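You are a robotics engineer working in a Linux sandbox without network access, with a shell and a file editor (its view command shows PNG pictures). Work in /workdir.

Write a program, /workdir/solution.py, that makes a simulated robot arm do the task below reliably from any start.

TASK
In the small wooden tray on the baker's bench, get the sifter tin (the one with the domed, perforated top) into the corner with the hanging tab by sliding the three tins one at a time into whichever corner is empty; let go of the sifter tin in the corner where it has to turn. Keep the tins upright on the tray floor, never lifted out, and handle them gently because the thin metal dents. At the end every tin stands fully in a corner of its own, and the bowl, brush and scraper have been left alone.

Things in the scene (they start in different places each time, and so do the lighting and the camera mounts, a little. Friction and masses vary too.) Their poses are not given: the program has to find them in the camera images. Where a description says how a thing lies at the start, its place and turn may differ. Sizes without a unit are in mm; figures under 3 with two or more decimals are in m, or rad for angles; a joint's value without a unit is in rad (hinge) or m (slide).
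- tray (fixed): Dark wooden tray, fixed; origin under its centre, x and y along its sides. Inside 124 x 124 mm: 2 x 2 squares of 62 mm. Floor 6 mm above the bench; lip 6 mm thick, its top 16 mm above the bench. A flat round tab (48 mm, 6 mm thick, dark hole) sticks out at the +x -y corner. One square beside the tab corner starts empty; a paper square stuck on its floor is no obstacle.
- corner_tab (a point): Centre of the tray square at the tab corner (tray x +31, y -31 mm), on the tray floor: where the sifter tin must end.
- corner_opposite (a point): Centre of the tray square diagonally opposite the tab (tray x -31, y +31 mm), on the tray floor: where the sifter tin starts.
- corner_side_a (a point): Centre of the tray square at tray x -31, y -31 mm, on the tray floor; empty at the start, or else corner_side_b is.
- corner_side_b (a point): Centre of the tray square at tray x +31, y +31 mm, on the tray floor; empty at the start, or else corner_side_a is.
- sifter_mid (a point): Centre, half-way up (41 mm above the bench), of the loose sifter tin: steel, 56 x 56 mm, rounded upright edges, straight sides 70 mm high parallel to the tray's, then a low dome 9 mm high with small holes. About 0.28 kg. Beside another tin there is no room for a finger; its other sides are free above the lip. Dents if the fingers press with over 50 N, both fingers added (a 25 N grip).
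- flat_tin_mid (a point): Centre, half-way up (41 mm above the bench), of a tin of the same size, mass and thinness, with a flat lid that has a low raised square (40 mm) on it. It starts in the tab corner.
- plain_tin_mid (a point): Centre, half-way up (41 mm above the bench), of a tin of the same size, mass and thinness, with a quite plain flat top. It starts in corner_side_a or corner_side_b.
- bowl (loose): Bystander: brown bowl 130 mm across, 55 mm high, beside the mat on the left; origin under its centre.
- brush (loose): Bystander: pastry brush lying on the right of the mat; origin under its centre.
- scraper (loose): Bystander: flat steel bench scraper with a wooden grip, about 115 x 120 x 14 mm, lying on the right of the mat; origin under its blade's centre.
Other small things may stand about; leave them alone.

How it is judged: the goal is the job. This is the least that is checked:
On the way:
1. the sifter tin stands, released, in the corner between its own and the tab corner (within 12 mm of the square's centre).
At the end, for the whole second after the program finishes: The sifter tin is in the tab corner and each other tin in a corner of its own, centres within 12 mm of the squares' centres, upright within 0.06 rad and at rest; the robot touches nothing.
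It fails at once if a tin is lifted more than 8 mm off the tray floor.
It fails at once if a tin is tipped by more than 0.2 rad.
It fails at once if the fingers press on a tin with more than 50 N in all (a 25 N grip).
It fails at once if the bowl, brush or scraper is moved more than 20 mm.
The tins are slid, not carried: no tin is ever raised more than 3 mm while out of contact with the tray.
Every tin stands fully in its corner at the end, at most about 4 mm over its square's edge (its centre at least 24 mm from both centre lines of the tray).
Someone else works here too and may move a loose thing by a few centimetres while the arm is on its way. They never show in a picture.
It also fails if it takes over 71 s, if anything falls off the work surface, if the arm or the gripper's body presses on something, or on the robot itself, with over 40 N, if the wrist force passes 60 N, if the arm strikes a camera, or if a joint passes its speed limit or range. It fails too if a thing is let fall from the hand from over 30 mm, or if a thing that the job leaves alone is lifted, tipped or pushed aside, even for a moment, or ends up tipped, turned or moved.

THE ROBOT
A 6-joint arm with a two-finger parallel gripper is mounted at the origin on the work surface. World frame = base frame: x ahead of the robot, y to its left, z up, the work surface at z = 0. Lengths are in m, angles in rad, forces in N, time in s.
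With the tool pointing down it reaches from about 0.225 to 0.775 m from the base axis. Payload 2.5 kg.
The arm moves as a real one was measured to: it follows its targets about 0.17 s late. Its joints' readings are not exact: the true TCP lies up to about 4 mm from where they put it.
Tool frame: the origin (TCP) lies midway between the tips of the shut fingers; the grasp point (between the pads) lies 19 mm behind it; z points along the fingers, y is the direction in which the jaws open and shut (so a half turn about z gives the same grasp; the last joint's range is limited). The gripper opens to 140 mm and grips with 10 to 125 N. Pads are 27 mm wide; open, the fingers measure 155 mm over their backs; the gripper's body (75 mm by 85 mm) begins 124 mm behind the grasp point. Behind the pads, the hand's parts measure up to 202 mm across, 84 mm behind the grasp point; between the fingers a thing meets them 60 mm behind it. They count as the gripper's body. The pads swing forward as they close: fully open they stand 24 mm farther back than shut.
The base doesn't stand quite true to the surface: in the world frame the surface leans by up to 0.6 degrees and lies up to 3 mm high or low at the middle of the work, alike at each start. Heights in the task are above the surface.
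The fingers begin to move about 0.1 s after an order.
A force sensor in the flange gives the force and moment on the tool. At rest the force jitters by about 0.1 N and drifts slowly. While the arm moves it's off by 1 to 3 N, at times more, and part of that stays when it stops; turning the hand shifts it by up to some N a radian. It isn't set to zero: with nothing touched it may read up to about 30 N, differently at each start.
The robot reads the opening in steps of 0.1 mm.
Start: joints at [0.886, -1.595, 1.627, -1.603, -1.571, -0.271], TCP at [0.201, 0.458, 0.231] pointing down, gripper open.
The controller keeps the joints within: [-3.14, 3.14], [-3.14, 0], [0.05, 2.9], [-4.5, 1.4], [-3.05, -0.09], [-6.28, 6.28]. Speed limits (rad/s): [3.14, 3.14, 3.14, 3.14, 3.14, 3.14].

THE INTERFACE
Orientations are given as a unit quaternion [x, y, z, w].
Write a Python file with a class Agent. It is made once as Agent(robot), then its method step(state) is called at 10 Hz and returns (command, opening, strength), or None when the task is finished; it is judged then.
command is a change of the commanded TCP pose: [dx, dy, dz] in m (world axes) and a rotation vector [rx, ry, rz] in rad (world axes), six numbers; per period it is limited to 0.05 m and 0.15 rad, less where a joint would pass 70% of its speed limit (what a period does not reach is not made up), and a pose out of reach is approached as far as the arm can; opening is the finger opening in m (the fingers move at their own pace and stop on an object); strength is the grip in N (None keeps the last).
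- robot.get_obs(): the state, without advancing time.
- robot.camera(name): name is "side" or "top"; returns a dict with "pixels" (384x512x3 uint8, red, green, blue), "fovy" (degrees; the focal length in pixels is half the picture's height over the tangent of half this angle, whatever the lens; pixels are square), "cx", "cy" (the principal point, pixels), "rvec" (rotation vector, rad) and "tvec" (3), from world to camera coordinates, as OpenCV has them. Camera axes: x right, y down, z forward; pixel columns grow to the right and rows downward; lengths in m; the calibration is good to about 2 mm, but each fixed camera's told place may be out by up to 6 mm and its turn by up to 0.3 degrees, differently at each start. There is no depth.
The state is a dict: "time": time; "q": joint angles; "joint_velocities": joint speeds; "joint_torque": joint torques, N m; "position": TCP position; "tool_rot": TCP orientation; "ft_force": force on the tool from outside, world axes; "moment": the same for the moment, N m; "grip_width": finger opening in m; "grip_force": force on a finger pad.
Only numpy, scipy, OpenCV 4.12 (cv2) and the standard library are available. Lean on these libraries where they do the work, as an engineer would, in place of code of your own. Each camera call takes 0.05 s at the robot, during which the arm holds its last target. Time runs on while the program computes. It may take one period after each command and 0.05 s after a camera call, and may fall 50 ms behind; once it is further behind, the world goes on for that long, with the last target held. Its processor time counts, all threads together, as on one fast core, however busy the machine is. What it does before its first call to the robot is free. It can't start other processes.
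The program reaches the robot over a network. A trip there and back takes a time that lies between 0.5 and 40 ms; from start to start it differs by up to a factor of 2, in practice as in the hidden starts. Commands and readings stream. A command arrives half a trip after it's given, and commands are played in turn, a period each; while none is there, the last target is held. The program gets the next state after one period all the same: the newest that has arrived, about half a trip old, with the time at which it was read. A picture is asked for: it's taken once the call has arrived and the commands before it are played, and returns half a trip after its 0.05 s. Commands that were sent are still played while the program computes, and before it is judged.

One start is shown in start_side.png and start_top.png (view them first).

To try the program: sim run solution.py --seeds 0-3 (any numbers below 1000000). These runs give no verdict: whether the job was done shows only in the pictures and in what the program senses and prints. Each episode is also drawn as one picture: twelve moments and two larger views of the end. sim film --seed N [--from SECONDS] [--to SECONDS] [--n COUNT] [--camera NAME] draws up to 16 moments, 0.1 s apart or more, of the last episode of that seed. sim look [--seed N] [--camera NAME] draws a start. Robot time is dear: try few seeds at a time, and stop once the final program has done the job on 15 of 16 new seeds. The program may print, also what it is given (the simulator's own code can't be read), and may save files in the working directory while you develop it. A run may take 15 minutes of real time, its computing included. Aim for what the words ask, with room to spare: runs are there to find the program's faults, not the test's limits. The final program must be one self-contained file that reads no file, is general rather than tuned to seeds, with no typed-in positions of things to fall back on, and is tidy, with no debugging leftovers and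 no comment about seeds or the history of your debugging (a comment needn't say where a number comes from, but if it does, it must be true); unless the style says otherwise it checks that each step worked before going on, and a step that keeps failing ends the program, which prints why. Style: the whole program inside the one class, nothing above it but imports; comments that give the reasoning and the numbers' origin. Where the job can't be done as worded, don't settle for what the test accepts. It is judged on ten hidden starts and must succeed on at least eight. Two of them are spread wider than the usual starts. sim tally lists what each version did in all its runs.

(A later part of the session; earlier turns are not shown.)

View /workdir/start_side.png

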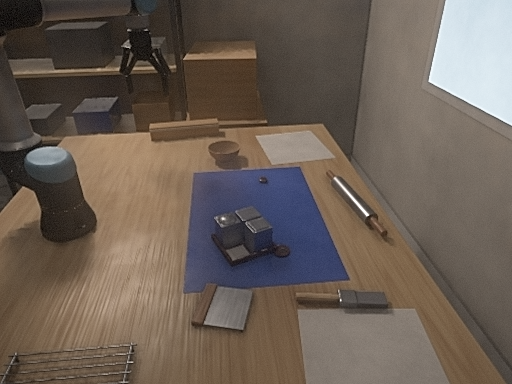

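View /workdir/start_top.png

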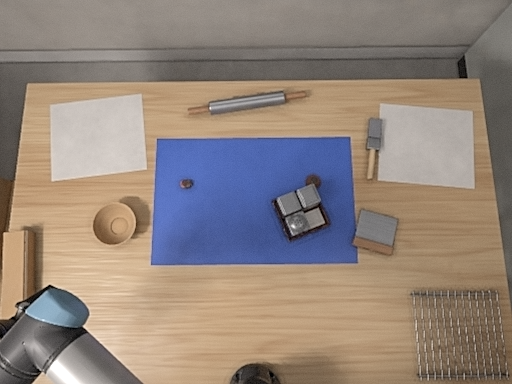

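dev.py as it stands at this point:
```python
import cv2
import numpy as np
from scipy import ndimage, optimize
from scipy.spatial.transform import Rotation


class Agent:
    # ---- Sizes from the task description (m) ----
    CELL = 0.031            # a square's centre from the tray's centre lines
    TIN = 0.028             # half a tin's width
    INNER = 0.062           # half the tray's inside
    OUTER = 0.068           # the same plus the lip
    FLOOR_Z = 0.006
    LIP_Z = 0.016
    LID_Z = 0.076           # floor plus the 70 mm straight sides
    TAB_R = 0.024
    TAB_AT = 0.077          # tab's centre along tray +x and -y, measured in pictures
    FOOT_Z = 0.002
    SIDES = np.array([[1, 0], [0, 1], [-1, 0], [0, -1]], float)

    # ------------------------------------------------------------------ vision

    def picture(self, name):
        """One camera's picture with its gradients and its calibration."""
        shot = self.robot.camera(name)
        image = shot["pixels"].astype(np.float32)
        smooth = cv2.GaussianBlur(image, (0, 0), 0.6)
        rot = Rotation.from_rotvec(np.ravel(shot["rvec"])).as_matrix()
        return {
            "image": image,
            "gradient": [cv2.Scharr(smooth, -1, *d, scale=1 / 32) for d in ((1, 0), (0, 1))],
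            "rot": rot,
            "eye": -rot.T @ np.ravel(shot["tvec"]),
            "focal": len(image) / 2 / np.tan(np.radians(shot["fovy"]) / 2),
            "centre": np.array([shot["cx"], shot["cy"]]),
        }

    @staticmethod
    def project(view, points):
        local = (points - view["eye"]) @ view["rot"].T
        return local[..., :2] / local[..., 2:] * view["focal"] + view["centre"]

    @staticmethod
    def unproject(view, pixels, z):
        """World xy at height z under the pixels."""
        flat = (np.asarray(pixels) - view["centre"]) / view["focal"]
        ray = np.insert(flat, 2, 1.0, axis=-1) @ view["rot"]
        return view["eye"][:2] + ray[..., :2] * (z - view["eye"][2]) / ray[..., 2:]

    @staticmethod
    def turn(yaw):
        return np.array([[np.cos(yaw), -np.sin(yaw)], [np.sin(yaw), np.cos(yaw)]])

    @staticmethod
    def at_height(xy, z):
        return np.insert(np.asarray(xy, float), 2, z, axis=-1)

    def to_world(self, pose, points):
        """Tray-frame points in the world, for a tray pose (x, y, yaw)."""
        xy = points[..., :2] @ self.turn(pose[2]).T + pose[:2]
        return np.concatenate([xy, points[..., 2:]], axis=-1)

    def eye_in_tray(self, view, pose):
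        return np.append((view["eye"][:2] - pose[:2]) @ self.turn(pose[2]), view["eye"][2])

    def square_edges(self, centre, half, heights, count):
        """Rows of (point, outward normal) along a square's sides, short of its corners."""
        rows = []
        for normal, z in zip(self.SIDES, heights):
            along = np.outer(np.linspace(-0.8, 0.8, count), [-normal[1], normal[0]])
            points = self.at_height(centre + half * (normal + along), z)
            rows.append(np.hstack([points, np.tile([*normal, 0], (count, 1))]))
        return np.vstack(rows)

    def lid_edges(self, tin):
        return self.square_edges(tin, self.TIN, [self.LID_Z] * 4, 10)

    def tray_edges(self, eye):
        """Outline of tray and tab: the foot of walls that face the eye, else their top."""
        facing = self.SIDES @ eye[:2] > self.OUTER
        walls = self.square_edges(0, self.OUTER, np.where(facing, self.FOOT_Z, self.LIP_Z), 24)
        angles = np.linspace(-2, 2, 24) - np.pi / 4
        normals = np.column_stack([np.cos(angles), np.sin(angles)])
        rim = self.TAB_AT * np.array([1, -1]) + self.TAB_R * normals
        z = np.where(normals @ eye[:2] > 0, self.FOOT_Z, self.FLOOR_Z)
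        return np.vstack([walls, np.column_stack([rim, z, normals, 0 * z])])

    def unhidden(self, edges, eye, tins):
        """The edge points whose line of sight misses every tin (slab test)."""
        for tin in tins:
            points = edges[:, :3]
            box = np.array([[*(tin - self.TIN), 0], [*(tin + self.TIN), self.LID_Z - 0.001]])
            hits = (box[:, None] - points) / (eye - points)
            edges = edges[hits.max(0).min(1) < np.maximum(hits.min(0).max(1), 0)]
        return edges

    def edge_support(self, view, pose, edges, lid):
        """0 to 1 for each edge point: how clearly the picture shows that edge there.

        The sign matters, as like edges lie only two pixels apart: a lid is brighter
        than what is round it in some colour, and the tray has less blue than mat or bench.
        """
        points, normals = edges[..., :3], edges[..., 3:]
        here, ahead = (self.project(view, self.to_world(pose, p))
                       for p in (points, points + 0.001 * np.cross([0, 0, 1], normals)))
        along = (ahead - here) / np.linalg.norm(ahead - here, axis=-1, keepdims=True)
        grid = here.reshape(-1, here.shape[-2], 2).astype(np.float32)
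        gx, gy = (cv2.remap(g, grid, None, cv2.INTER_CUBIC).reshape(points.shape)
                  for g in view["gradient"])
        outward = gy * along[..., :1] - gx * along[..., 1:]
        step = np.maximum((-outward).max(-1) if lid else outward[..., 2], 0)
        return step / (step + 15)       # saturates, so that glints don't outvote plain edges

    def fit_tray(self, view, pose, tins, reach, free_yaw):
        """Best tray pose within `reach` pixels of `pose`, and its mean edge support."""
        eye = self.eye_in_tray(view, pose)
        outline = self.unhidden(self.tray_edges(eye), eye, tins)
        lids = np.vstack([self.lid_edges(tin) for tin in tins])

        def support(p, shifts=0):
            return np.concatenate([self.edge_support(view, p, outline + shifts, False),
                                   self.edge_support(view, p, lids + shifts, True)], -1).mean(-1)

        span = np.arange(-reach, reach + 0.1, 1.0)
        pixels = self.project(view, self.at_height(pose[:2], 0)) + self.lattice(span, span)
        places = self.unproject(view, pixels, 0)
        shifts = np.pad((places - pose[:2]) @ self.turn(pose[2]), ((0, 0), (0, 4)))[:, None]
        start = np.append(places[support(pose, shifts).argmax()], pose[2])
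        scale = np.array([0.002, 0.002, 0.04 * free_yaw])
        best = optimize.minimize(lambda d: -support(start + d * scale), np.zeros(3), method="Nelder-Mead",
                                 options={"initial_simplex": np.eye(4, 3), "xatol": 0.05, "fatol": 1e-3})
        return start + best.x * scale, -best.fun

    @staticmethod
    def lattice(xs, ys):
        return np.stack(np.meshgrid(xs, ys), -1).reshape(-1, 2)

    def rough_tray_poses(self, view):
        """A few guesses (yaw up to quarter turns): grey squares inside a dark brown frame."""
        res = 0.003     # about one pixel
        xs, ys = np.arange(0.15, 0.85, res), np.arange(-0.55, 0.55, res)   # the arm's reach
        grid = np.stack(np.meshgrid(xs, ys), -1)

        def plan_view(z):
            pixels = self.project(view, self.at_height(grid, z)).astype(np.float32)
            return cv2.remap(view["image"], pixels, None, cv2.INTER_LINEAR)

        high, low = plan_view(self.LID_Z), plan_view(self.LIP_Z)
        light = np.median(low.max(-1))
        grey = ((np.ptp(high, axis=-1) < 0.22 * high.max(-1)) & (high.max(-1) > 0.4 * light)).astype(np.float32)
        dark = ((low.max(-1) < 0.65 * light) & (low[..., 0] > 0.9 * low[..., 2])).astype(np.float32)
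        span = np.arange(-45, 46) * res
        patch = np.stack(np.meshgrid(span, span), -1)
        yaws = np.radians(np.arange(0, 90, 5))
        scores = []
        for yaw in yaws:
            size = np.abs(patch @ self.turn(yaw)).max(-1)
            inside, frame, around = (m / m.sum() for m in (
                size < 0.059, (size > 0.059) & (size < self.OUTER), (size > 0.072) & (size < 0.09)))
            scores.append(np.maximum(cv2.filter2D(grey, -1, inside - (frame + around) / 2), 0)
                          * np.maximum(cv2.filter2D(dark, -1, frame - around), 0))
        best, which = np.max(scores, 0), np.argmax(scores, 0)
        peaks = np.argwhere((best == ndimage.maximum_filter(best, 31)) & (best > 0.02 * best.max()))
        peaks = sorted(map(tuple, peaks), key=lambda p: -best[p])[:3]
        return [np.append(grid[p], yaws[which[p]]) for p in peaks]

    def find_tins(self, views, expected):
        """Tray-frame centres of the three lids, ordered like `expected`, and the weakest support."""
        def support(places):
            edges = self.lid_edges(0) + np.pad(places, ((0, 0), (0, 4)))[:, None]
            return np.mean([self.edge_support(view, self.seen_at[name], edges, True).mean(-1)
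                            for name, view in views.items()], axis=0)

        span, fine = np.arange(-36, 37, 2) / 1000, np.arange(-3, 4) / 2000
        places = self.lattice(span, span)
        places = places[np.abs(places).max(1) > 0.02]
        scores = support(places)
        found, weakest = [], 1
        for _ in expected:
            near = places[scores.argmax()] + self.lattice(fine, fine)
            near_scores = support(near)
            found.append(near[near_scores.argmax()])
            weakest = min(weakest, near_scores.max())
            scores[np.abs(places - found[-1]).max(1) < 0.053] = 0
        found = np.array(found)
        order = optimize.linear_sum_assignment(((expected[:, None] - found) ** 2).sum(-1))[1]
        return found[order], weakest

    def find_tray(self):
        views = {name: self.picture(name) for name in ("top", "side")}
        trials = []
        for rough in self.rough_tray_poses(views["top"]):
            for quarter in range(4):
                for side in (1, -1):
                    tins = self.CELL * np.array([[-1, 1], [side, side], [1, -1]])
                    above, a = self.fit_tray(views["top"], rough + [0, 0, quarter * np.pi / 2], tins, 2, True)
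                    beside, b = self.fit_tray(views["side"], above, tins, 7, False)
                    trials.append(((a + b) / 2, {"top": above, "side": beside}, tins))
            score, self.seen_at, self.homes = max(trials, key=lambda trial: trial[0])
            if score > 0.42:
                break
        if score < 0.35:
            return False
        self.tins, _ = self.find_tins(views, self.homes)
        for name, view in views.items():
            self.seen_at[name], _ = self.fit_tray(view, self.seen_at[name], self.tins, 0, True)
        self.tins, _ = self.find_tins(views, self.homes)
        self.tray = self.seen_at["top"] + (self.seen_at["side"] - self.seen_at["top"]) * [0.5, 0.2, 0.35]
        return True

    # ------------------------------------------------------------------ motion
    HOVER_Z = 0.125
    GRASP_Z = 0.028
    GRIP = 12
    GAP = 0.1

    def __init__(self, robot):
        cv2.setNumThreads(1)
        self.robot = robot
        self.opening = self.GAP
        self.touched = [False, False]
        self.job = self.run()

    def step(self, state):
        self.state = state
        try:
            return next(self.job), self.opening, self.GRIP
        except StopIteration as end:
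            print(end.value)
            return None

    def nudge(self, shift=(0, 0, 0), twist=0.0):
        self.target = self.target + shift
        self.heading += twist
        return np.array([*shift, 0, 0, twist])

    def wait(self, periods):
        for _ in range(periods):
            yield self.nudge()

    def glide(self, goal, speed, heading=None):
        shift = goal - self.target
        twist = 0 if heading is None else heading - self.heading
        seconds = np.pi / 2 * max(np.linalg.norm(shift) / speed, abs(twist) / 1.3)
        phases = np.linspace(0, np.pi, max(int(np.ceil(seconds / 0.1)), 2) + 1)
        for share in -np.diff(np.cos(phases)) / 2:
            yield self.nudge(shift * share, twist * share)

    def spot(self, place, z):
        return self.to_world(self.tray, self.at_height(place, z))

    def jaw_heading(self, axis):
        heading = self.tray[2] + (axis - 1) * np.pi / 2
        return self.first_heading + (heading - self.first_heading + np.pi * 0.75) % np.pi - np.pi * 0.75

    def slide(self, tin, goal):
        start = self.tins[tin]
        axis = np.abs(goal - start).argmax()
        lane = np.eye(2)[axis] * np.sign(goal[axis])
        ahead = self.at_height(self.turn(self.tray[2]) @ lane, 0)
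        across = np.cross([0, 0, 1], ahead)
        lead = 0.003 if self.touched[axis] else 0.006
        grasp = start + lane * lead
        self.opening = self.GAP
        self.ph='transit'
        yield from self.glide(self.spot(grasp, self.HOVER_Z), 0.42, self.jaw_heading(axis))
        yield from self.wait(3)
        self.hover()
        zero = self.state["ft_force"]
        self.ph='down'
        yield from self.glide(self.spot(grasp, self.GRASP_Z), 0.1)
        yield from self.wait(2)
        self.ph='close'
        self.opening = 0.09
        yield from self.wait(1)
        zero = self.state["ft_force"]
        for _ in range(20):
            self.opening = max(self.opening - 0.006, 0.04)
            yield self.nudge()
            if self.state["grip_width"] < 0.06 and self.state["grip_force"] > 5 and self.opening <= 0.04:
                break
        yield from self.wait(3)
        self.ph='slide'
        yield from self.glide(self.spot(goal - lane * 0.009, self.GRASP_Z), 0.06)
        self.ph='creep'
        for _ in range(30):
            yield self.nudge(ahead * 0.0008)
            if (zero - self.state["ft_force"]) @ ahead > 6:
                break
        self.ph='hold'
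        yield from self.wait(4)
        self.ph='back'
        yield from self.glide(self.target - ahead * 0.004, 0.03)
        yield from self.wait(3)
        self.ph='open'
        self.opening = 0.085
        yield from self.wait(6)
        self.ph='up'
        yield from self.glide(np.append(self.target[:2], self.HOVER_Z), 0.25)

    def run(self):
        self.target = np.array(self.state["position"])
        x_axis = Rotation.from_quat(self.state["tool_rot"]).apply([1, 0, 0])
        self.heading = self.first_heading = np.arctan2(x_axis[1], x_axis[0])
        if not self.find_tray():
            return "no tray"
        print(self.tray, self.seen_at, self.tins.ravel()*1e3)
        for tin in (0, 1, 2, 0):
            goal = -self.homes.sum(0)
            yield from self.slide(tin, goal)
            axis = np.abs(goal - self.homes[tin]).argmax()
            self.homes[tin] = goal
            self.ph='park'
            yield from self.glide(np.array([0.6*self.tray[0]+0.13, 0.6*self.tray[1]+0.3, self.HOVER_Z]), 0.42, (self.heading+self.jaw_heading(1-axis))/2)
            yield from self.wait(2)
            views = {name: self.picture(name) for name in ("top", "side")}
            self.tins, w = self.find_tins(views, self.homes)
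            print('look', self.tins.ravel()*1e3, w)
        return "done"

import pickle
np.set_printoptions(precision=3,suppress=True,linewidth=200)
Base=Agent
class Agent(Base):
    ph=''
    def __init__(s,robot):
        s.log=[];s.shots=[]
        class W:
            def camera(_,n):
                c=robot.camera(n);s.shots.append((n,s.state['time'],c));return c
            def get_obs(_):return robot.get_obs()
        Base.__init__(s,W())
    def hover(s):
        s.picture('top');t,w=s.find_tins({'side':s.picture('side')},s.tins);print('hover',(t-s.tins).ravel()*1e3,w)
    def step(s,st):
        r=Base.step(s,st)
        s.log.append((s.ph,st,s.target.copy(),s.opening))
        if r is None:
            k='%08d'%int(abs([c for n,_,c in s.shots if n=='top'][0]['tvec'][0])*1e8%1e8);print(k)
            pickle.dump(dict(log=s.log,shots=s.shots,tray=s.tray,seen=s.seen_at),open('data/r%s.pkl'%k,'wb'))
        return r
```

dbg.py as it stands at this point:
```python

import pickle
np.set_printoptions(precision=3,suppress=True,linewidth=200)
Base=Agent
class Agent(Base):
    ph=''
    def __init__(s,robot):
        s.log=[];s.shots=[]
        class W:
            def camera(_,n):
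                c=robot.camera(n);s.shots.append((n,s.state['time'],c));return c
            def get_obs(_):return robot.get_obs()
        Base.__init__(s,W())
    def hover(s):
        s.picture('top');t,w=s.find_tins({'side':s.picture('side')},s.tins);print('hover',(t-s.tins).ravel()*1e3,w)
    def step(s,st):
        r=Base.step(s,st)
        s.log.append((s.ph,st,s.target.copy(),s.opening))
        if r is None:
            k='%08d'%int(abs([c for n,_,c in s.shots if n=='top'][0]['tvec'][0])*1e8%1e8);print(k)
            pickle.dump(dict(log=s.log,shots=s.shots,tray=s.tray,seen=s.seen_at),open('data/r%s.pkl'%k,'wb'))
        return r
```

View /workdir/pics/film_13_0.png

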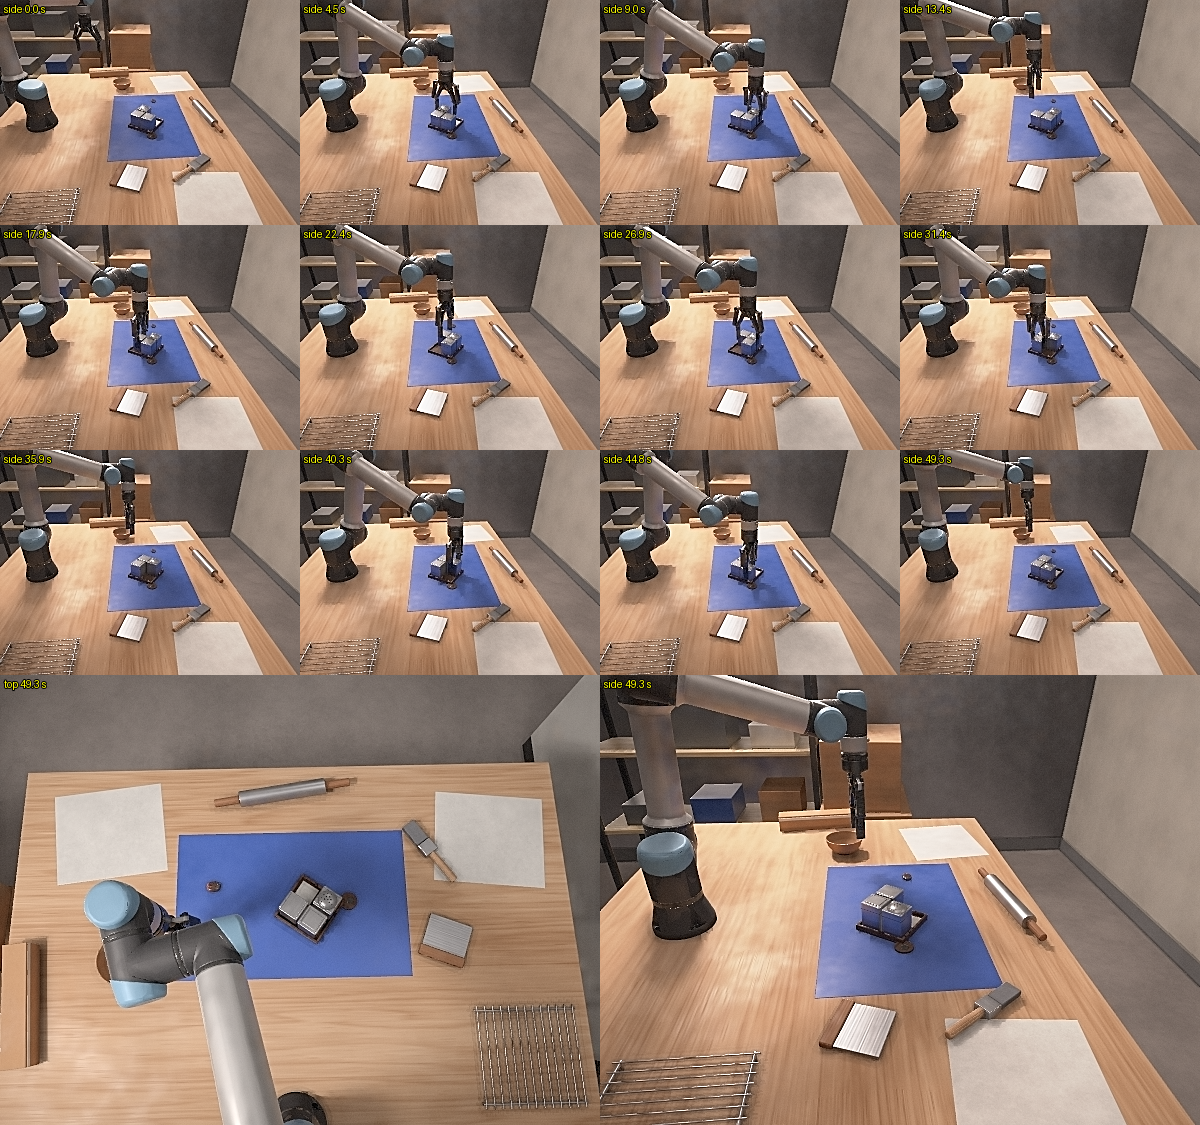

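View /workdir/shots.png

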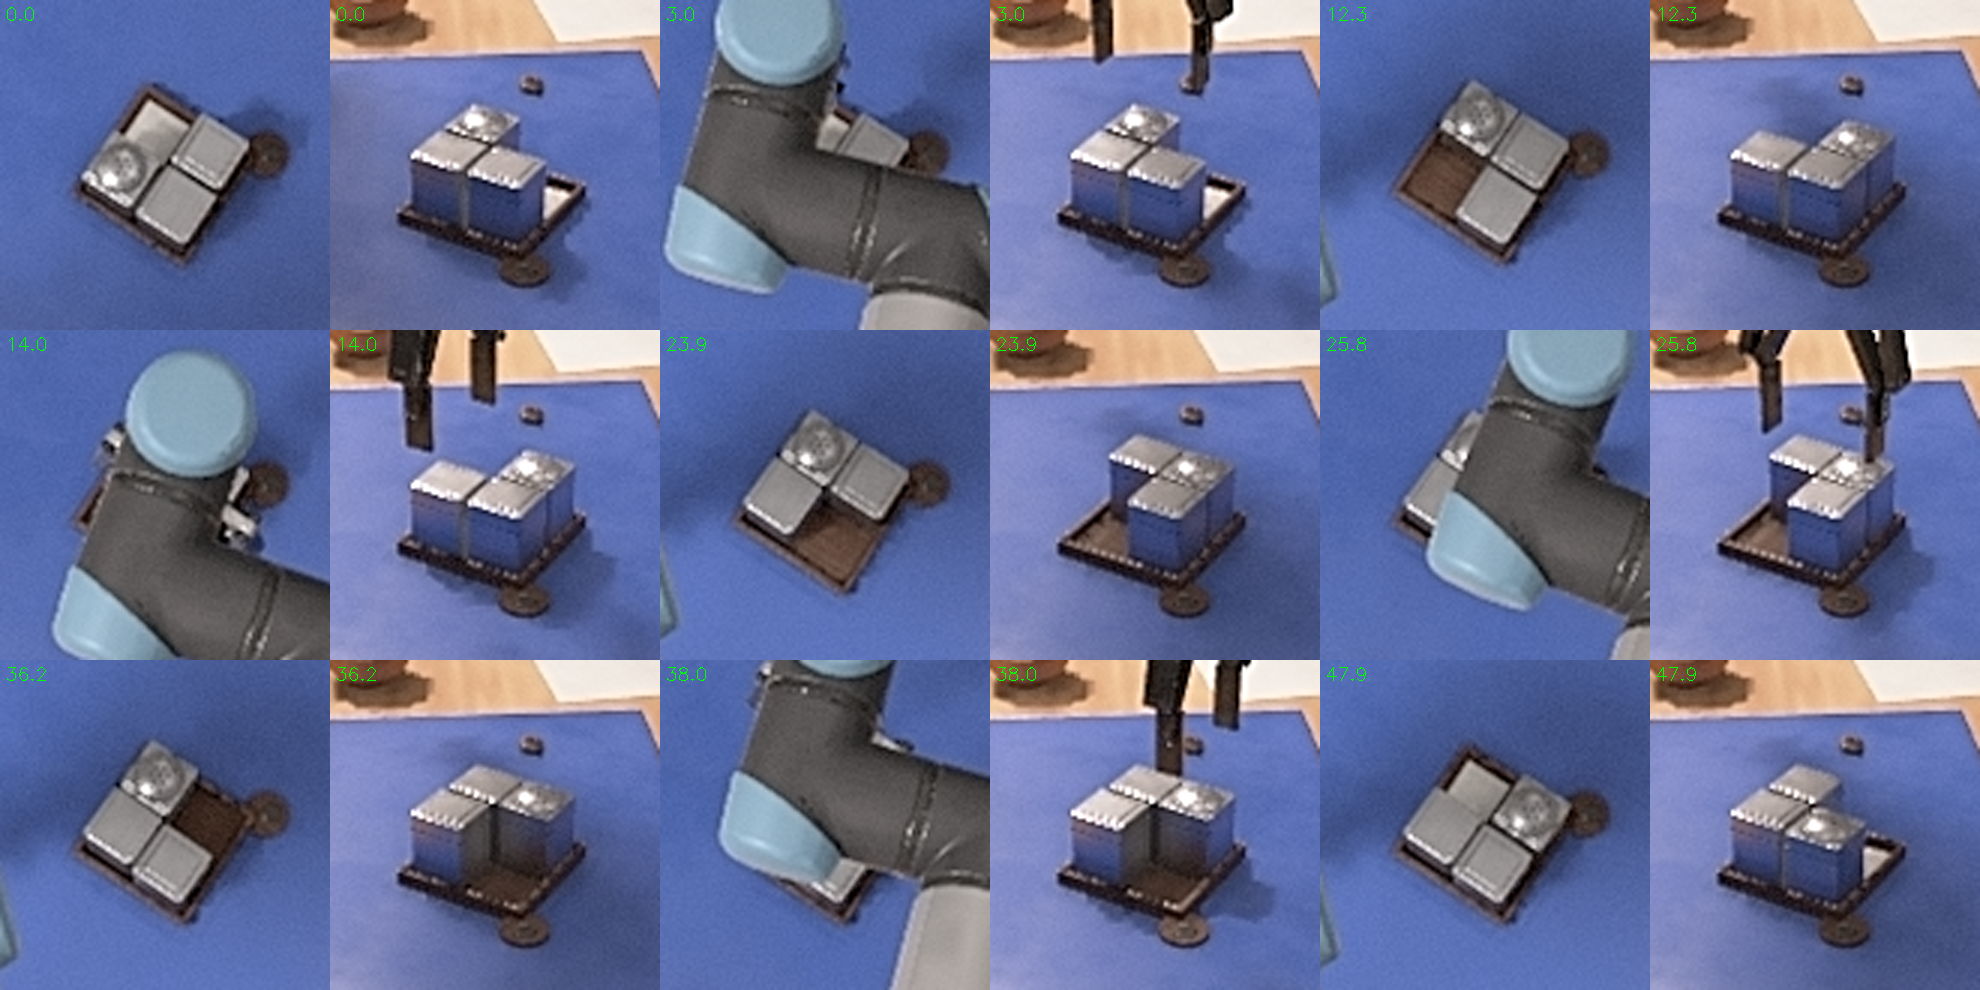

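```bash
cd /workdir; cat > solution.py <<'E'
import cv2
import numpy as np
from scipy import ndimage, optimize
from scipy.spatial.transform import Rotation


class Agent:
    """Solves the 2 x 2 sliding puzzle in four slides: sifter, plain tin, flat tin, sifter.

    A tin is gripped along the way it is to go, the only way with room for both fingers.
    An edge model fitted to both cameras gives the tins' places in the tray to a millimetre
    or two, but the tray's place for the arm only to about a centimetre, and a tin has 3 mm
    of play. So the first slide along each tray axis ends by feeling for the lip.
    After every slide the arm stands aside and the cameras check the result.

    The job is a generator that yields one command a period. Units are m, rad, N and s.
    """

    # Sizes from the task description.
    CELL = 0.031            # a square's centre from the tray's centre lines
    TIN = 0.028             # half a tin's width
    AT_LIP = 0.034          # centre of a tin that touches the lip: 62 - 28 mm
    OUTER = 0.068           # half the tray, lip included
    FLOOR_Z = 0.006
    LIP_Z = 0.016
    LID_Z = 0.076           # floor plus the 70 mm straight sides
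    TAB_R = 0.024
    # Sizes fitted to pictures.
    TAB_AT = 0.077          # the tab's centre along tray +x and -y
    FOOT_Z = 0.002          # height at which the tray's walls meet the mat
    SIDES = np.array([[1, 0], [0, 1], [-1, 0], [0, -1]], float)

    # Edge support (0 to 1). True fits were seen to score 0.4 to 0.7.
    SURE = 0.45
    DOUBTFUL = 0.3

    PARK_Z = 0.17
    HOVER_Z = 0.12          # over the 85 mm dome; the side camera sees the lids under the hand
    GRASP_Z = 0.026         # low, against tipping, yet 10 mm over the lip for height errors
    OPEN = 0.11             # 27 mm free on either side of a tin
    LOOSE = 0.08            # 12 mm free on either side of a tin just let go
    SHUT = 0.044            # narrower than a tin, so that the grip builds up
    GRIP = 12               # half the 25 N that dents
    UNSURE = 0.013          # allowance for camera place and turn and TCP error together
    SHORT = 0.004           # a tin this far short of its square's centre is slid again (7 mm allowed)
    LEVER = 0.33            # force sensor to a held tin's foot: moment over force in lip touches
    PRESS = 2.5             # downward push that keeps a held tin on the floor despite sensor drift
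    BLOCKED = 10            # well over sliding friction (2 to 3 N) and sensor error (1 to 3 N)
    TRIES = 5               # approaches per puzzle move, putting back a disturbed tin included

    class Failure(Exception):
        """A step of the job can't be done; the message says why."""

    def __init__(self, robot):
        cv2.setNumThreads(1)
        self.robot = robot
        self.state = None
        self.target = None          # commanded TCP position
        self.heading = None         # commanded yaw of the tool's x axis
        self.first_heading = None
        self.opening = self.OPEN
        self.tray = None            # tray pose (x, y, yaw) from both cameras
        self.seen_at = None         # tray pose by camera, each with that camera's own error
        self.parking = None         # TCP position that leaves both cameras a clear view
        self.tins = None            # sifter, plain and flat tin as last seen, tray frame
        self.homes = None           # the squares' centres where they now belong
        self.offset = np.full(2, np.nan)    # arm's reading minus true place by tray axis, once felt
        self.job = self.run()

    def step(self, state):
        self.state = state
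        try:
            return next(self.job), self.opening, self.GRIP
        except StopIteration:
            print("Done: the sifter tin is in the tab corner, each tin in a corner of its own.")
        except self.Failure as why:
            print(f"Stopped: {why}.")
        return None

    # ------------------------------------------------------------------ the job

    def run(self):
        self.target, self.heading = self.hand_pose()
        self.first_heading = self.heading
        self.find_tray()
        for tin in (0, 1, 2, 0):
            self.homes[tin] = -self.homes.sum(0)    # the empty square: the four centres sum to 0
            yield from self.arrange(tin)
        if self.shortfall().max() > 0.006:
            raise self.Failure("a tin stands over its square's edge with no room for a finger")

    def shortfall(self):
        """How far each tin stands inward of its square's centre, by tray axis."""
        return self.CELL - self.tins * np.sign(self.homes)

    def next_slide(self, mover):
        """(tin, axis) of the slide now due, if any. A disturbed tin is put back first."""
        for tin in sorted(range(3), key=lambda index: index == mover):
            for axis in (0, 1):
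                # Fingers fit if no tin is within half a tin, half a pad and a margin sideways.
                beside = np.abs(np.delete(self.tins, tin, 0) - self.tins[tin])[:, 1 - axis]
                if self.shortfall()[tin, axis] > self.SHORT and beside.min() > 0.05:
                    return tin, axis
        return None

    def arrange(self, mover):
        """Slide and look until every tin is seen in its square."""
        trouble, false_alarm = "no room for the fingers", False
        for _ in range(self.TRIES):
            due = self.next_slide(mover)
            if due is None:
                break
            tin, axis = due
            self.opening = self.OPEN
            yield from self.travel(self.spot(self.grasp_place(tin, axis), self.HOVER_Z),
                                   self.jaw_heading(axis))
            if false_alarm or self.undisturbed():
                trouble = (yield from self.slide(tin, axis)) or "it was left short"
                yield from self.let_go()
                yield from self.look()
                false_alarm = False
                if self.shortfall()[tin, axis] > self.SHORT:
                    self.offset[axis] = np.nan      # what was felt may not have been the lip
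            else:
                # If both cameras then find nothing moved, the hand had only hidden a lid.
                trouble, before = "the tins keep moving", self.tins
                yield from self.look()
                false_alarm = np.abs(self.tins - before).max() < self.SHORT
        if self.next_slide(mover) is not None or self.shortfall().max() > 0.01:
            name = ("sifter", "plain", "flat")[self.shortfall().max(1).argmax()]
            raise self.Failure(f"could not get the {name} tin into its corner: {trouble}")

    def look(self):
        """Stand aside, the wrist midway between its two grasps, and find the tins."""
        yield from self.travel(self.parking, (self.jaw_heading(0) + self.jaw_heading(1)) / 2)
        for _ in range(3):
            self.tins, support = self.find_tins(self.pictures("top", "side"), self.homes)
            if support > self.DOUBTFUL:
                return
        raise self.Failure("three upright tins can't be seen in the tray")

    def undisturbed(self):
        """Are the tins still where they were? The wrist hides them from the top camera."""
        tins, _ = self.find_tins(self.pictures("side"), self.tins)
        return np.abs(tins - self.tins).max() < 0.006   # one pixel of depth in that slanting view

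    # ------------------------------------------------------------------ handling a tin

    def grasp_place(self, tin, axis):
        """Where to shut the fingers: so far from the lips that they can't press the tin on one."""
        limit = self.AT_LIP - self.UNSURE if np.isnan(self.offset[axis]) else self.CELL
        place = self.tins[tin].copy()
        place[axis] = np.clip(place[axis], -limit, limit)
        return place

    def slide(self, tin, axis):
        """From above a tin: go down, grip it and slide it home. Returns what went wrong, if anything."""
        home = self.homes[tin]
        lane = np.eye(2)[axis] * np.sign(home[axis])
        ahead = self.at_height(self.turn(self.tray[2]) @ lane, 0)

        free = self.state
        for shift, _ in self.ramp(self.spot(self.grasp_place(tin, axis), self.GRASP_Z), 0.1):
            yield self.nudge(shift)
            if self.force_since(free)[2] > self.BLOCKED:
                yield self.nudge([0, 0, self.state["position"][2] + 0.01 - self.target[2]])
                return "a finger met something on the way down"
        yield from self.wait(3)

        free = self.state
        if not (yield from self.grip(free, ahead)):
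            return "the fingers found no tin to hold"

        unfelt = np.isnan(self.offset[axis])
        stop = home - lane * (self.CELL + self.UNSURE - self.AT_LIP) if unfelt else home
        for shift, _ in self.ramp(self.spot(stop, self.target[2]), 0.045):
            yield self.nudge(shift + self.comply(free, ahead))
            if -self.force_since(free) @ ahead > self.BLOCKED:
                yield from self.back_off(ahead)
                return "it was blocked on the way"
        if not unfelt:
            yield from self.wait(2)
        elif (yield from self.feel_lip(free, ahead)):
            reading = (self.state["position"][:2] - self.tray[:2]) @ self.turn(self.tray[2])
            self.offset[axis] = (reading - lane * self.AT_LIP)[axis]
            yield from self.back_off(ahead)
        else:
            return "the tray's lip was not felt"
        return None

    def grip(self, free, ahead):
        """Shut at 30 mm/s a finger, giving way if the tin can't. True if a tin is held."""
        for _ in range(25):
            self.opening = max(self.opening - 0.006, self.SHUT)
            yield self.nudge(self.give_way(self.force_since(free), ahead))
            if self.state["grip_force"] > self.GRIP / 2 and abs(self.state["grip_width"] - 2 * self.TIN) < 0.003:
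                yield self.nudge([0, 0, -0.0002])   # about PRESS, at the arm's 10 N/mm
                return True
        return False

    def feel_lip(self, free, ahead):
        """Creep on until the drag jumps over the friction. True if it did.

        The arm runs on for about 0.3 s against 10 N/mm, so 4 mm/s keeps the touch near 10 N.
        """
        pace = 0.0004
        drags = [-self.force_since(free) @ ahead]
        for _ in range(int(2.2 * self.UNSURE / pace)):
            yield self.nudge(ahead * pace + self.comply(free, ahead))
            drags.append(-self.force_since(free) @ ahead)
            if drags[-1] > min(np.median(drags[-6:-1]) + 2, self.BLOCKED):
                return True
        return False

    def back_off(self, ahead):
        """Draw back by a tin's play from where the hand is, which is behind its target."""
        yield self.nudge(ahead * ((self.state["position"] - self.target) @ ahead + self.CELL - self.AT_LIP))
        yield from self.wait(3)

    def let_go(self):
        self.opening = max(self.opening, self.LOOSE)
        for _ in range(20):
            yield self.nudge()
            if self.state["grip_width"] > self.LOOSE - 0.005:
                break
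        else:
            raise self.Failure("the fingers don't open")
        for shift, _ in self.ramp(self.at_height(self.target[:2], self.HOVER_Z), 0.25):
            yield self.nudge(shift)

    def force_since(self, free):
        """Force on the hand beyond the state `free`; level parts from the far quieter moment."""
        moment = self.state["moment"] - free["moment"]
        upward = self.state["ft_force"][2] - free["ft_force"][2]
        return np.array([-moment[1] / self.LEVER, moment[0] / self.LEVER, upward])

    @staticmethod
    def give_way(force, direction):
        """Shift that eases a force of over 3 N. At 10 N/mm it sheds a quarter of the excess
        each period, which stays steady with the arm's lag."""
        push = force @ direction
        return direction * 2.5e-5 * (push - np.clip(push, -3, 3))

    def comply(self, free, ahead):
        """Shift that keeps a held tin on the leaning floor and lets it yield sideways."""
        force = self.force_since(free)
        height = self.target[2] + 2.5e-5 * (force[2] - self.PRESS)
        # The lean makes at most 0.7 mm over a slide; a drifting sensor must not lift the tin.
        height = np.clip(height, self.GRASP_Z - 0.0015, self.GRASP_Z + 0.0008)
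        return self.give_way(force, np.cross([0, 0, 1], ahead)) + [0, 0, height - self.target[2]]

    # ------------------------------------------------------------------ moving the arm

    def hand_pose(self):
        x_axis = Rotation.from_quat(self.state["tool_rot"]).apply([1, 0, 0])
        return np.array(self.state["position"]), np.arctan2(x_axis[1], x_axis[0])

    def nudge(self, shift=(0, 0, 0), twist=0.0):
        """One period's command, booked to the commanded pose."""
        self.target = self.target + shift
        self.heading += twist
        return np.array([*shift, 0, 0, twist])

    def wait(self, periods):
        for _ in range(periods):
            yield self.nudge()

    def ramp(self, goal, speed, twist=0.0):
        """(shift, twist) by period for a smooth straight move that peaks at `speed` or 1 rad/s."""
        shift = goal - self.target
        seconds = np.pi / 2 * max(np.linalg.norm(shift) / speed, abs(twist))
        phases = np.linspace(0, np.pi, max(int(np.ceil(seconds / 0.1)), 2) + 1)
        return [(shift * share, twist * share) for share in -np.diff(np.cos(phases)) / 2]

    def travel(self, goal, heading):
        """Move through free air, making up whatever the controller's speed limit cut off."""
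        for _ in range(3):
            for shift, twist in self.ramp(goal, 0.45, heading - self.heading):
                yield self.nudge(shift, twist)
            for _ in range(8):
                yield self.nudge()
                position, yaw = self.hand_pose()
                yaw = np.unwrap([heading, yaw])[1]
                if np.linalg.norm(position - goal) < 0.003 and abs(yaw - heading) < 0.006:
                    return
            self.target, self.heading = position, yaw
        raise self.Failure("the arm can't reach its place")

    def spot(self, place, z):
        """TCP position for a place in the tray, corrected by what has been felt."""
        return self.to_world(self.tray, self.at_height(place + np.nan_to_num(self.offset), z))

    def jaw_heading(self, axis):
        """Heading that lays the jaws along a tray axis. Of the two, the one nearer to 45 degrees
        clockwise of the first heading, as the base swings that way to the tray anyhow."""
        lowest = self.first_heading - 0.75 * np.pi
        return lowest + (self.tray[2] + (axis - 1) * np.pi / 2 - lowest) % np.pi

    # ------------------------------------------------------------------ finding tray and tins

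    def find_tray(self):
        """Fix the tray's pose, the tins' places and the arm's parking place."""
        for _ in range(3):
            views = self.pictures("top", "side")
            support, self.seen_at, self.homes = self.best_layout(views)
            if support > self.DOUBTFUL:
                break
        else:
            raise self.Failure("the tray with its three tins can't be found")
        # The tins stand a little off centre, which would skew the tray: fit it again with them.
        self.tins, _ = self.find_tins(views, self.homes)
        for name, view in views.items():
            self.seen_at[name], _ = self.fit_tray(view, self.seen_at[name], self.tins, 1, True)
        self.tins, _ = self.find_tins(views, self.homes)
        # The side camera looks along y at a slant: as good as the top one in x, poorer in y and yaw.
        top, side = self.seen_at["top"], self.seen_at["side"]
        self.tray = top + (side - top) * [0.5, 0.2, 0.35]
        # Park on the far side from the side camera, 0.3 m from where the top camera's line of
        # sight passes at wrist height (0.5 m), since the forearm runs well to the right of the hand.
        eye = views["top"]["eye"]
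        sight = self.tray[:2] + (eye[:2] - self.tray[:2]) * 0.5 / eye[2]
        self.parking = self.at_height(sight + [0, 0.3], self.PARK_Z)

    def best_layout(self, views):
        """(support, pose by camera, squares held): the best of 4 tab corners x 2 empty squares."""
        best = (0, None, None)
        for rough in self.rough_tray_poses(views["top"]):
            for quarter, side in self.lattice(range(4), (1, -1)):
                tins = self.CELL * np.array([[-1, 1], [side, side], [1, -1]])
                turned = rough + [0, 0, quarter * np.pi / 2]
                above, from_above = self.fit_tray(views["top"], turned, tins, 3, True)
                # The two cameras' errors add up to about 8 pixels.
                beside, from_beside = self.fit_tray(views["side"], above, tins, 8, False)
                support = (from_above + from_beside) / 2
                if support > best[0]:
                    best = (support, {"top": above, "side": beside}, tins)
            if best[0] > self.SURE:
                break
        return best

    def rough_tray_poses(self, view):
        """A few guesses, best first, yaw up to quarter turns: grey inside a dark brown frame."""
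        res = 0.003     # about one pixel
        grid = np.stack(np.meshgrid(np.arange(0.15, 0.85, res), np.arange(-0.55, 0.55, res)), -1)

        def plan_view(z):
            pixels = self.project(view, self.at_height(grid, z)).astype(np.float32)
            return cv2.remap(view["image"], pixels, None, cv2.INTER_LINEAR)

        high, low = plan_view(self.LID_Z), plan_view(self.LIP_Z)
        light = np.median(low.max(-1))      # brightness is judged against the bench's
        grey = np.float32((np.ptp(high, axis=-1) < 0.22 * high.max(-1)) & (high.max(-1) > 0.4 * light))
        dark = np.float32((low.max(-1) < 0.65 * light) & (low[..., 0] > 0.9 * low[..., 2]))
        span = np.arange(-45, 46) * res
        patch = np.stack(np.meshgrid(span, span), -1)
        yaws = np.radians(np.arange(0, 90, 5))
        scores = []
        for yaw in yaws:
            zone = np.digitize(np.abs(patch @ self.turn(yaw)).max(-1),
                               [self.CELL + self.TIN, self.OUTER, 0.072, 0.09])
            inside, frame, around = ((zone == k) / (zone == k).sum() for k in (0, 1, 3))
            scores.append(np.maximum(cv2.filter2D(grey, -1, inside - (frame + around) / 2), 0)
                          * np.maximum(cv2.filter2D(dark, -1, frame - around), 0))
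        best, which = np.max(scores, 0), np.argmax(scores, 0)
        peaks = np.argwhere((best == ndimage.maximum_filter(best, 31)) & (best > 0.02 * best.max()))
        peaks = sorted(map(tuple, peaks), key=lambda peak: -best[peak])[:4]
        return [np.append(grid[peak], yaws[which[peak]]) for peak in peaks]

    def fit_tray(self, view, pose, tins, reach, free_yaw):
        """Best tray pose within about `reach` pixels of `pose`, and its mean edge support."""
        eye = self.at_height((view["eye"][:2] - pose[:2]) @ self.turn(pose[2]), view["eye"][2])
        outline = self.unhidden(self.tray_edges(eye), eye, tins)
        lids = np.vstack([self.lid_edges(tin) for tin in tins])

        def support(trial, shifts=0):
            return np.concatenate([self.edge_support(view, trial, outline + shifts, False),
                                   self.edge_support(view, trial, lids + shifts, True)], -1).mean(-1)

        span = np.arange(-reach, reach + 1)
        pixels = self.project(view, self.at_height(pose[:2], 0)) + self.lattice(span, span)
        places = self.on_bench(view, pixels)
        shifts = self.edge_shifts((places - pose[:2]) @ self.turn(pose[2]))
        start = np.append(places[support(pose, shifts).argmax()], pose[2])
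        scale = np.array([0.002, 0.002, 0.04 * free_yaw])   # each moves an edge by about a pixel
        best = optimize.minimize(lambda d: -support(start + d * scale), np.zeros(3), method="Nelder-Mead",
                                 options={"initial_simplex": np.eye(4, 3), "xatol": 0.05, "fatol": 1e-3})
        return start + best.x * scale, -best.fun

    def find_tins(self, views, expected):
        """Tray-frame centres of the lids, matched to `expected`, and the weakest one's support.

        Each camera measures from where it sees the tray itself, so its own error drops out.
        """
        def support(places):
            edges = self.lid_edges(0) + self.edge_shifts(places)
            return np.mean([self.edge_support(view, self.seen_at[name], edges, True).mean(-1)
                            for name, view in views.items()], axis=0)

        coarse, fine = np.arange(-18, 19) * 0.002, np.arange(-3, 4) * 0.0005
        places = self.lattice(coarse, coarse)
        places = places[np.abs(places).max(1) > 0.02]       # the others keep a tin out of the middle
        scores = support(places)
        found, weakest = [], 1
        for _ in expected:
            near = places[scores.argmax()] + self.lattice(fine, fine)
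            near_scores = support(near)
            found.append(near[near_scores.argmax()])
            weakest = min(weakest, scores.max())
            scores[np.abs(places - found[-1]).max(1) < 2 * self.TIN - 0.003] = 0    # tins can't overlap
        found = np.array(found)
        _, order = optimize.linear_sum_assignment(((expected[:, None] - found) ** 2).sum(-1))
        return found[order], weakest

    # ------------------------------------------------------------------ edge model

    def square_edges(self, centre, half, heights, count):
        """Rows of (point, outward normal) along a square's sides, short of its corners."""
        rows = []
        for normal, z in zip(self.SIDES, heights):
            along = np.outer(np.linspace(-0.8, 0.8, count), [-normal[1], normal[0]])
            points = self.at_height(centre + half * (normal + along), z)
            rows.append(np.hstack([points, np.tile([*normal, 0], (count, 1))]))
        return np.vstack(rows)

    def lid_edges(self, tin):
        return self.square_edges(tin, self.TIN, [self.LID_Z] * 4, 10)

    def tray_edges(self, eye):
        """Outline of tray and tab: the foot of walls that face the eye, else their top."""
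        facing = self.SIDES @ eye[:2] > self.OUTER
        walls = self.square_edges(0, self.OUTER, np.where(facing, self.FOOT_Z, self.LIP_Z), 24)
        angles = np.linspace(-2, 2, 24) - np.pi / 4
        normals = np.column_stack([np.cos(angles), np.sin(angles)])
        rim = self.TAB_AT * np.array([1, -1]) + self.TAB_R * normals
        z = np.where(normals @ eye[:2] > 0, self.FOOT_Z, self.FLOOR_Z)
        return np.vstack([walls, np.column_stack([rim, z, normals, np.zeros_like(z)])])

    @staticmethod
    def edge_shifts(places):
        """Added to edge rows, gives a copy of them moved by each xy in `places`."""
        return np.pad(places, ((0, 0), (0, 4)))[:, None]

    def unhidden(self, edges, eye, tins):
        """The edge points whose line of sight misses every tin (slab test)."""
        for tin in tins:
            points = edges[:, :3]
            box = np.array([[*(tin - self.TIN), 0], [*(tin + self.TIN), self.LID_Z]])
            hits = (box[:, None] - points) / (eye - points)
            edges = edges[hits.max(0).min(1) < np.maximum(hits.min(0).max(1), 0)]
        return edges

    def edge_support(self, view, pose, edges, lid):
        """0 to 1 for each edge point: how clearly the picture shows that edge there.

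        The sign matters, as other edges lie only two pixels away: a lid is brighter than
        what is round it in some colour, and the tray has less blue than mat or bench.
        """
        points, normals = edges[..., :3], edges[..., 3:]
        here, next_on = (self.project(view, self.to_world(pose, p))
                         for p in (points, points + 0.001 * np.cross([0, 0, 1], normals)))
        along = (next_on - here) / np.linalg.norm(next_on - here, axis=-1, keepdims=True)
        grid = here.reshape(-1, here.shape[-2], 2).astype(np.float32)
        gx, gy = (cv2.remap(g, grid, None, cv2.INTER_CUBIC).reshape(points.shape) for g in view["gradient"])
        outward = gy * along[..., :1] - gx * along[..., 1:]
        slope = np.maximum((-outward).max(-1) if lid else outward[..., 2], 0)
        return slope / (slope + 15)     # saturates, so that glints don't outvote plain edges

    # ------------------------------------------------------------------ cameras and geometry

    def pictures(self, *names):
        """By camera name: a new picture with its gradients and its calibration."""
        views = {}
        for name in names:
            shot = self.robot.camera(name)
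            image = shot["pixels"].astype(np.float32)
            smooth = cv2.GaussianBlur(image, (0, 0), 0.6)
            rot = Rotation.from_rotvec(np.ravel(shot["rvec"])).as_matrix()
            views[name] = {
                "image": image,
                "gradient": [cv2.Scharr(smooth, -1, *order, scale=1 / 32) for order in ((1, 0), (0, 1))],
                "rot": rot,
                "eye": -rot.T @ np.ravel(shot["tvec"]),
                "focal": len(image) / 2 / np.tan(np.radians(shot["fovy"]) / 2),
                "centre": np.array([shot["cx"], shot["cy"]]),
            }
        return views

    @staticmethod
    def project(view, points):
        local = (points - view["eye"]) @ view["rot"].T
        return local[..., :2] / local[..., 2:] * view["focal"] + view["centre"]

    def on_bench(self, view, pixels):
        """World xy where the pixels' rays meet the bench."""
        rays = self.at_height((pixels - view["centre"]) / view["focal"], 1) @ view["rot"]
        return view["eye"][:2] - rays[..., :2] * view["eye"][2] / rays[..., 2:]

    def to_world(self, pose, points):
        """Tray-frame points in the world, for a tray pose (x, y, yaw)."""
        xy = points[..., :2] @ self.turn(pose[2]).T + pose[:2]
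        return np.concatenate([xy, points[..., 2:]], axis=-1)

    @staticmethod
    def turn(yaw):
        return np.array([[np.cos(yaw), -np.sin(yaw)], [np.sin(yaw), np.cos(yaw)]])

    @staticmethod
    def at_height(xy, z):
        return np.insert(np.asarray(xy, float), 2, z, axis=-1)

    @staticmethod
    def lattice(xs, ys):
        return np.stack(np.meshgrid(xs, ys), -1).reshape(-1, 2)
E
cat > dbg.py <<'E'

import pickle
np.set_printoptions(precision=3,suppress=True,linewidth=200)
Base=Agent
class Agent(Base):
    def __init__(s,robot):
        s.log=[];s.shots=[]
        class W:
            def camera(_,n):
                c=robot.camera(n);s.shots.append((n,s.state['time'],c));return c
        Base.__init__(s,W())
    def best_layout(s,v):
        r=Base.best_layout(s,v);print('layout %.2f'%r[0],r[1]);return r
    def find_tins(s,v,e):
        r=Base.find_tins(s,v,e)
        if len(v)==2:print('%.1f look'%s.state['time'],r[0].ravel()*1e3,'%.2f'%r[1],end=' ')
        else:print('hover d=%.1f %.2f'%(np.abs(r[0]-e).max()*1e3,r[1]))
        return r
    def slide(s,t,a):
        s.F=[];r=yield from Base.slide(s,t,a)
        F=np.array(s.F or [[0,0,0]]*5)
        print('   slide',t,a,r,'drag min/med %.1f %.1f side %.1f fz %.1f..%.1f'%(F[4:,0].min(),np.median(F[:,0]),abs(F[:,1]).max(),F[:,2].min(),F[:,2].max()),s.offset*1e3);return r
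    def comply(s,free,ahead):
        f=s.force_since(free);s.F.append([-f@ahead,f@np.cross([0,0,1],ahead),f[2]]);return Base.comply(s,free,ahead)
    def step(s,st):
        r=Base.step(s,st)
        g=s.job;ph=''
        while g is not None:
            if g.__name__!='wait':ph=g.__name__
            g=g.gi_yieldfrom
        s.log.append((ph,st,s.target.copy(),s.opening))
        if r is None:
            k='%08d'%int(abs([c for n,_,c in s.shots if n=='top'][0]['tvec'][0])*1e8%1e8);print(k,'max pad %.1f'%max(l[1]['grip_force'] for l in s.log))
            pickle.dump(dict(log=s.log,shots=s.shots,tray=s.tray,seen=s.seen_at),open('data/r%s.pkl'%k,'wb'))
        return r
E
cat solution.py dbg.py > dev.py; sim run dev.py --seeds 4-7
```

```text
seed 4: ran (45.39 s, 0.47 s of it while the program computed)
  peaks (forces smoothed over 0.04 s; joint_speed as a share of its limit): {'wrist_N': 6.58, 'joint_speed': 0.54}
  printed:
    layout 0.57 {'top': array([ 0.583, -0.063,  5.897]), 'side': array([ 0.584, -0.068,  5.897])}
    0.0 look [-31.5  29.   30.5  30.5  31.5 -32.5] 0.61 0.0 look [-31.5  27.5  30.5  29.5  31.5 -33.5] 0.61 hover d=3.0 0.51
       slide 0 1 None drag min/med 0.8 1.0 side 1.3 fz 2.0..4.1 [  nan 3.167]
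    13.2 look [-31.  -33.   30.5  29.5  31.5 -33.5] 0.60 hover d=2.0 0.51
       slide 1 0 None drag min/med 1.0 1.1 side 0.2 fz 1.4..3.4 [2.229 3.167]
    25.1 look [-30.5 -33.5 -31.5  31.5  31.5 -32. ] 0.63 hover d=3.0 0.41
       slide 2 1 None drag min/med 1.2 1.3 side 1.2 fz 0.8..3.3 [2.229 3.167]
    34.5 look [-30.5 -33.5 -31.5  31.5  31.5  28. ] 0.63 hover d=4.5 0.48
       slide 0 0 None drag min/med 1.4 1.5 side 0.1 fz 1.7..6.2 [2.229 3.167]
    44.0 look [ 30.5 -32.5 -31.5  31.   32.   28.5] 0.53 Done: the sifter tin is in the tab corner, each tin in a corner of its own.
    05023110 max pad 13.4
seed 5: ran (14.46 s, 0.49 s of it while the program computed)
  peaks (forces smoothed over 0.04 s; joint_speed as a share of its limit): {'wrist_N': 10.61, 'joint_speed': 0.46}
  printed:
    layout 0.59 {'top': array([0.494, 0.134, 6.138]), 'side': array([0.493, 0.14 , 6.138])}
    0.0 look [-32.5  32.  -31.  -31.5  30.5 -30.5] 0.44 0.0 look [-33.   32.  -31.5 -31.5  30.5 -30. ] 0.44 hover d=5.5 0.41
       slide 0 0 None drag min/med 1.5 2.0 side 0.5 fz 0.8..6.2 [-0.84   nan]
    12.8 look [ 30.   29.5 -31.  -31.   30.5 -30.5] 0.29 12.8 look [ 30.   30.  -31.  -31.   30.5 -30.5] 0.29 12.8 look [ 30.   29.5 -31.  -31.   30.5 -30.5] 0.29 Stopped: three upright tins can't be seen in the tray.
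    04057489 max pad 12.9
seed 6: ran (53.61 s, 0.48 s of it while the program computed)
  peaks (forces smoothed over 0.04 s; joint_speed as a share of its limit): {'wrist_N': 8.98, 'joint_speed': 0.51}
  printed:
    layout 0.51 {'top': array([ 0.65 , -0.075,  5.974]), 'side': array([ 0.655, -0.071,  5.974])}
    0.0 look [-29.   31.5 -31.5 -32.   31.5 -32. ] 0.52 0.0 look [-28.5  31.5 -31.  -32.   32.  -32.5] 0.53 hover d=2.5 0.47
       slide 0 0 None drag min/med 1.9 2.1 side 0.2 fz 1.6..5.5 [-0.039    nan]
    13.9 look [ 32.   31.  -30.5 -31.5  32.5 -33.5] 0.45 hover d=2.5 0.34
       slide 1 1 None drag min/med 1.2 1.5 side 1.1 fz 1.2..4.0 [-0.039  2.121]
    26.9 look [ 32.5  31.  -31.   30.5  32.  -33.5] 0.43 hover d=12.0 0.29
    30.2 look [ 32.5  31.  -31.   30.5  32.  -33.5] 0.44    slide 2 0 None drag min/med 0.9 1.2 side 0.1 fz 0.4..3.4 [-0.039  2.121]
    39.6 look [ 32.5  30.  -31.   31.5 -29.  -31. ] 0.46 hover d=14.0 0.26
    42.8 look [ 32.5  30.  -31.   31.5 -29.  -31. ] 0.46    slide 0 1 None drag min/med 1.4 1.6 side 1.0 fz 1.3..4.3 [-0.039  2.121]
    52.2 look [ 32.  -31.5 -31.5  31.5 -30.5 -31. ] 0.57 Done: the sifter tin is in the tab corner, each tin in a corner of its own.
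    02983622 max pad 13.5
seed 7: ran (51.62 s, 0.48 s of it while the program computed)
  peaks (forces smoothed over 0.04 s; joint_speed as a share of its limit): {'wrist_N': 7.56, 'joint_speed': 0.55}
  printed:
    layout 0.52 {'top': array([0.474, 0.056, 6.21 ]), 'side': array([0.472, 0.059, 6.21 ])}
    0.0 look [-31.   29.   32.   30.5  33.  -33. ] 0.54 0.0 look [-30.5  27.5  33.   30.   34.5 -33.5] 0.55 hover d=13.5 0.31
    4.3 look [-30.5  27.5  33.   30.   34.5 -33.5] 0.55    slide 0 1 None drag min/med 0.8 0.9 side 1.3 fz 1.9..4.5 [  nan 0.538]
    16.5 look [-31.  -34.5  33.   29.5  34.5 -33.5] 0.55 hover d=14.5 0.31
    19.7 look [-31.  -34.5  33.   30.   34.5 -33.5] 0.55    slide 1 0 None drag min/med 0.9 1.0 side 0.5 fz 1.9..4.4 [2.073 0.538]
    31.5 look [-31.  -35.  -28.5  31.   34.5 -32.5] 0.54 hover d=2.5 0.39
       slide 2 1 None drag min/med 0.9 1.0 side 1.5 fz 0.6..4.5 [2.073 0.538]
    40.9 look [-31.  -35.  -30.   30.5  32.   27.5] 0.52 hover d=2.5 0.37
       slide 0 0 None drag min/med 0.8 1.6 side 0.3 fz -1.0..7.3 [2.073 0.538]
    50.2 look [ 31.  -31.5 -29.5  30.   32.   28.5] 0.51 Done: the sifter tin is in the tab corner, each tin in a corner of its own.
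    05610600 max pad 13.6
seed 4 drawn, picture: /workdir/pics/film_17_4.png
seed 5 drawn, picture: /workdir/pics/film_17_5.png
seed 6 drawn, picture: /workdir/pics/film_17_6.png
seed 7 drawn, picture: /workdir/pics/film_17_7.png
4 run
```

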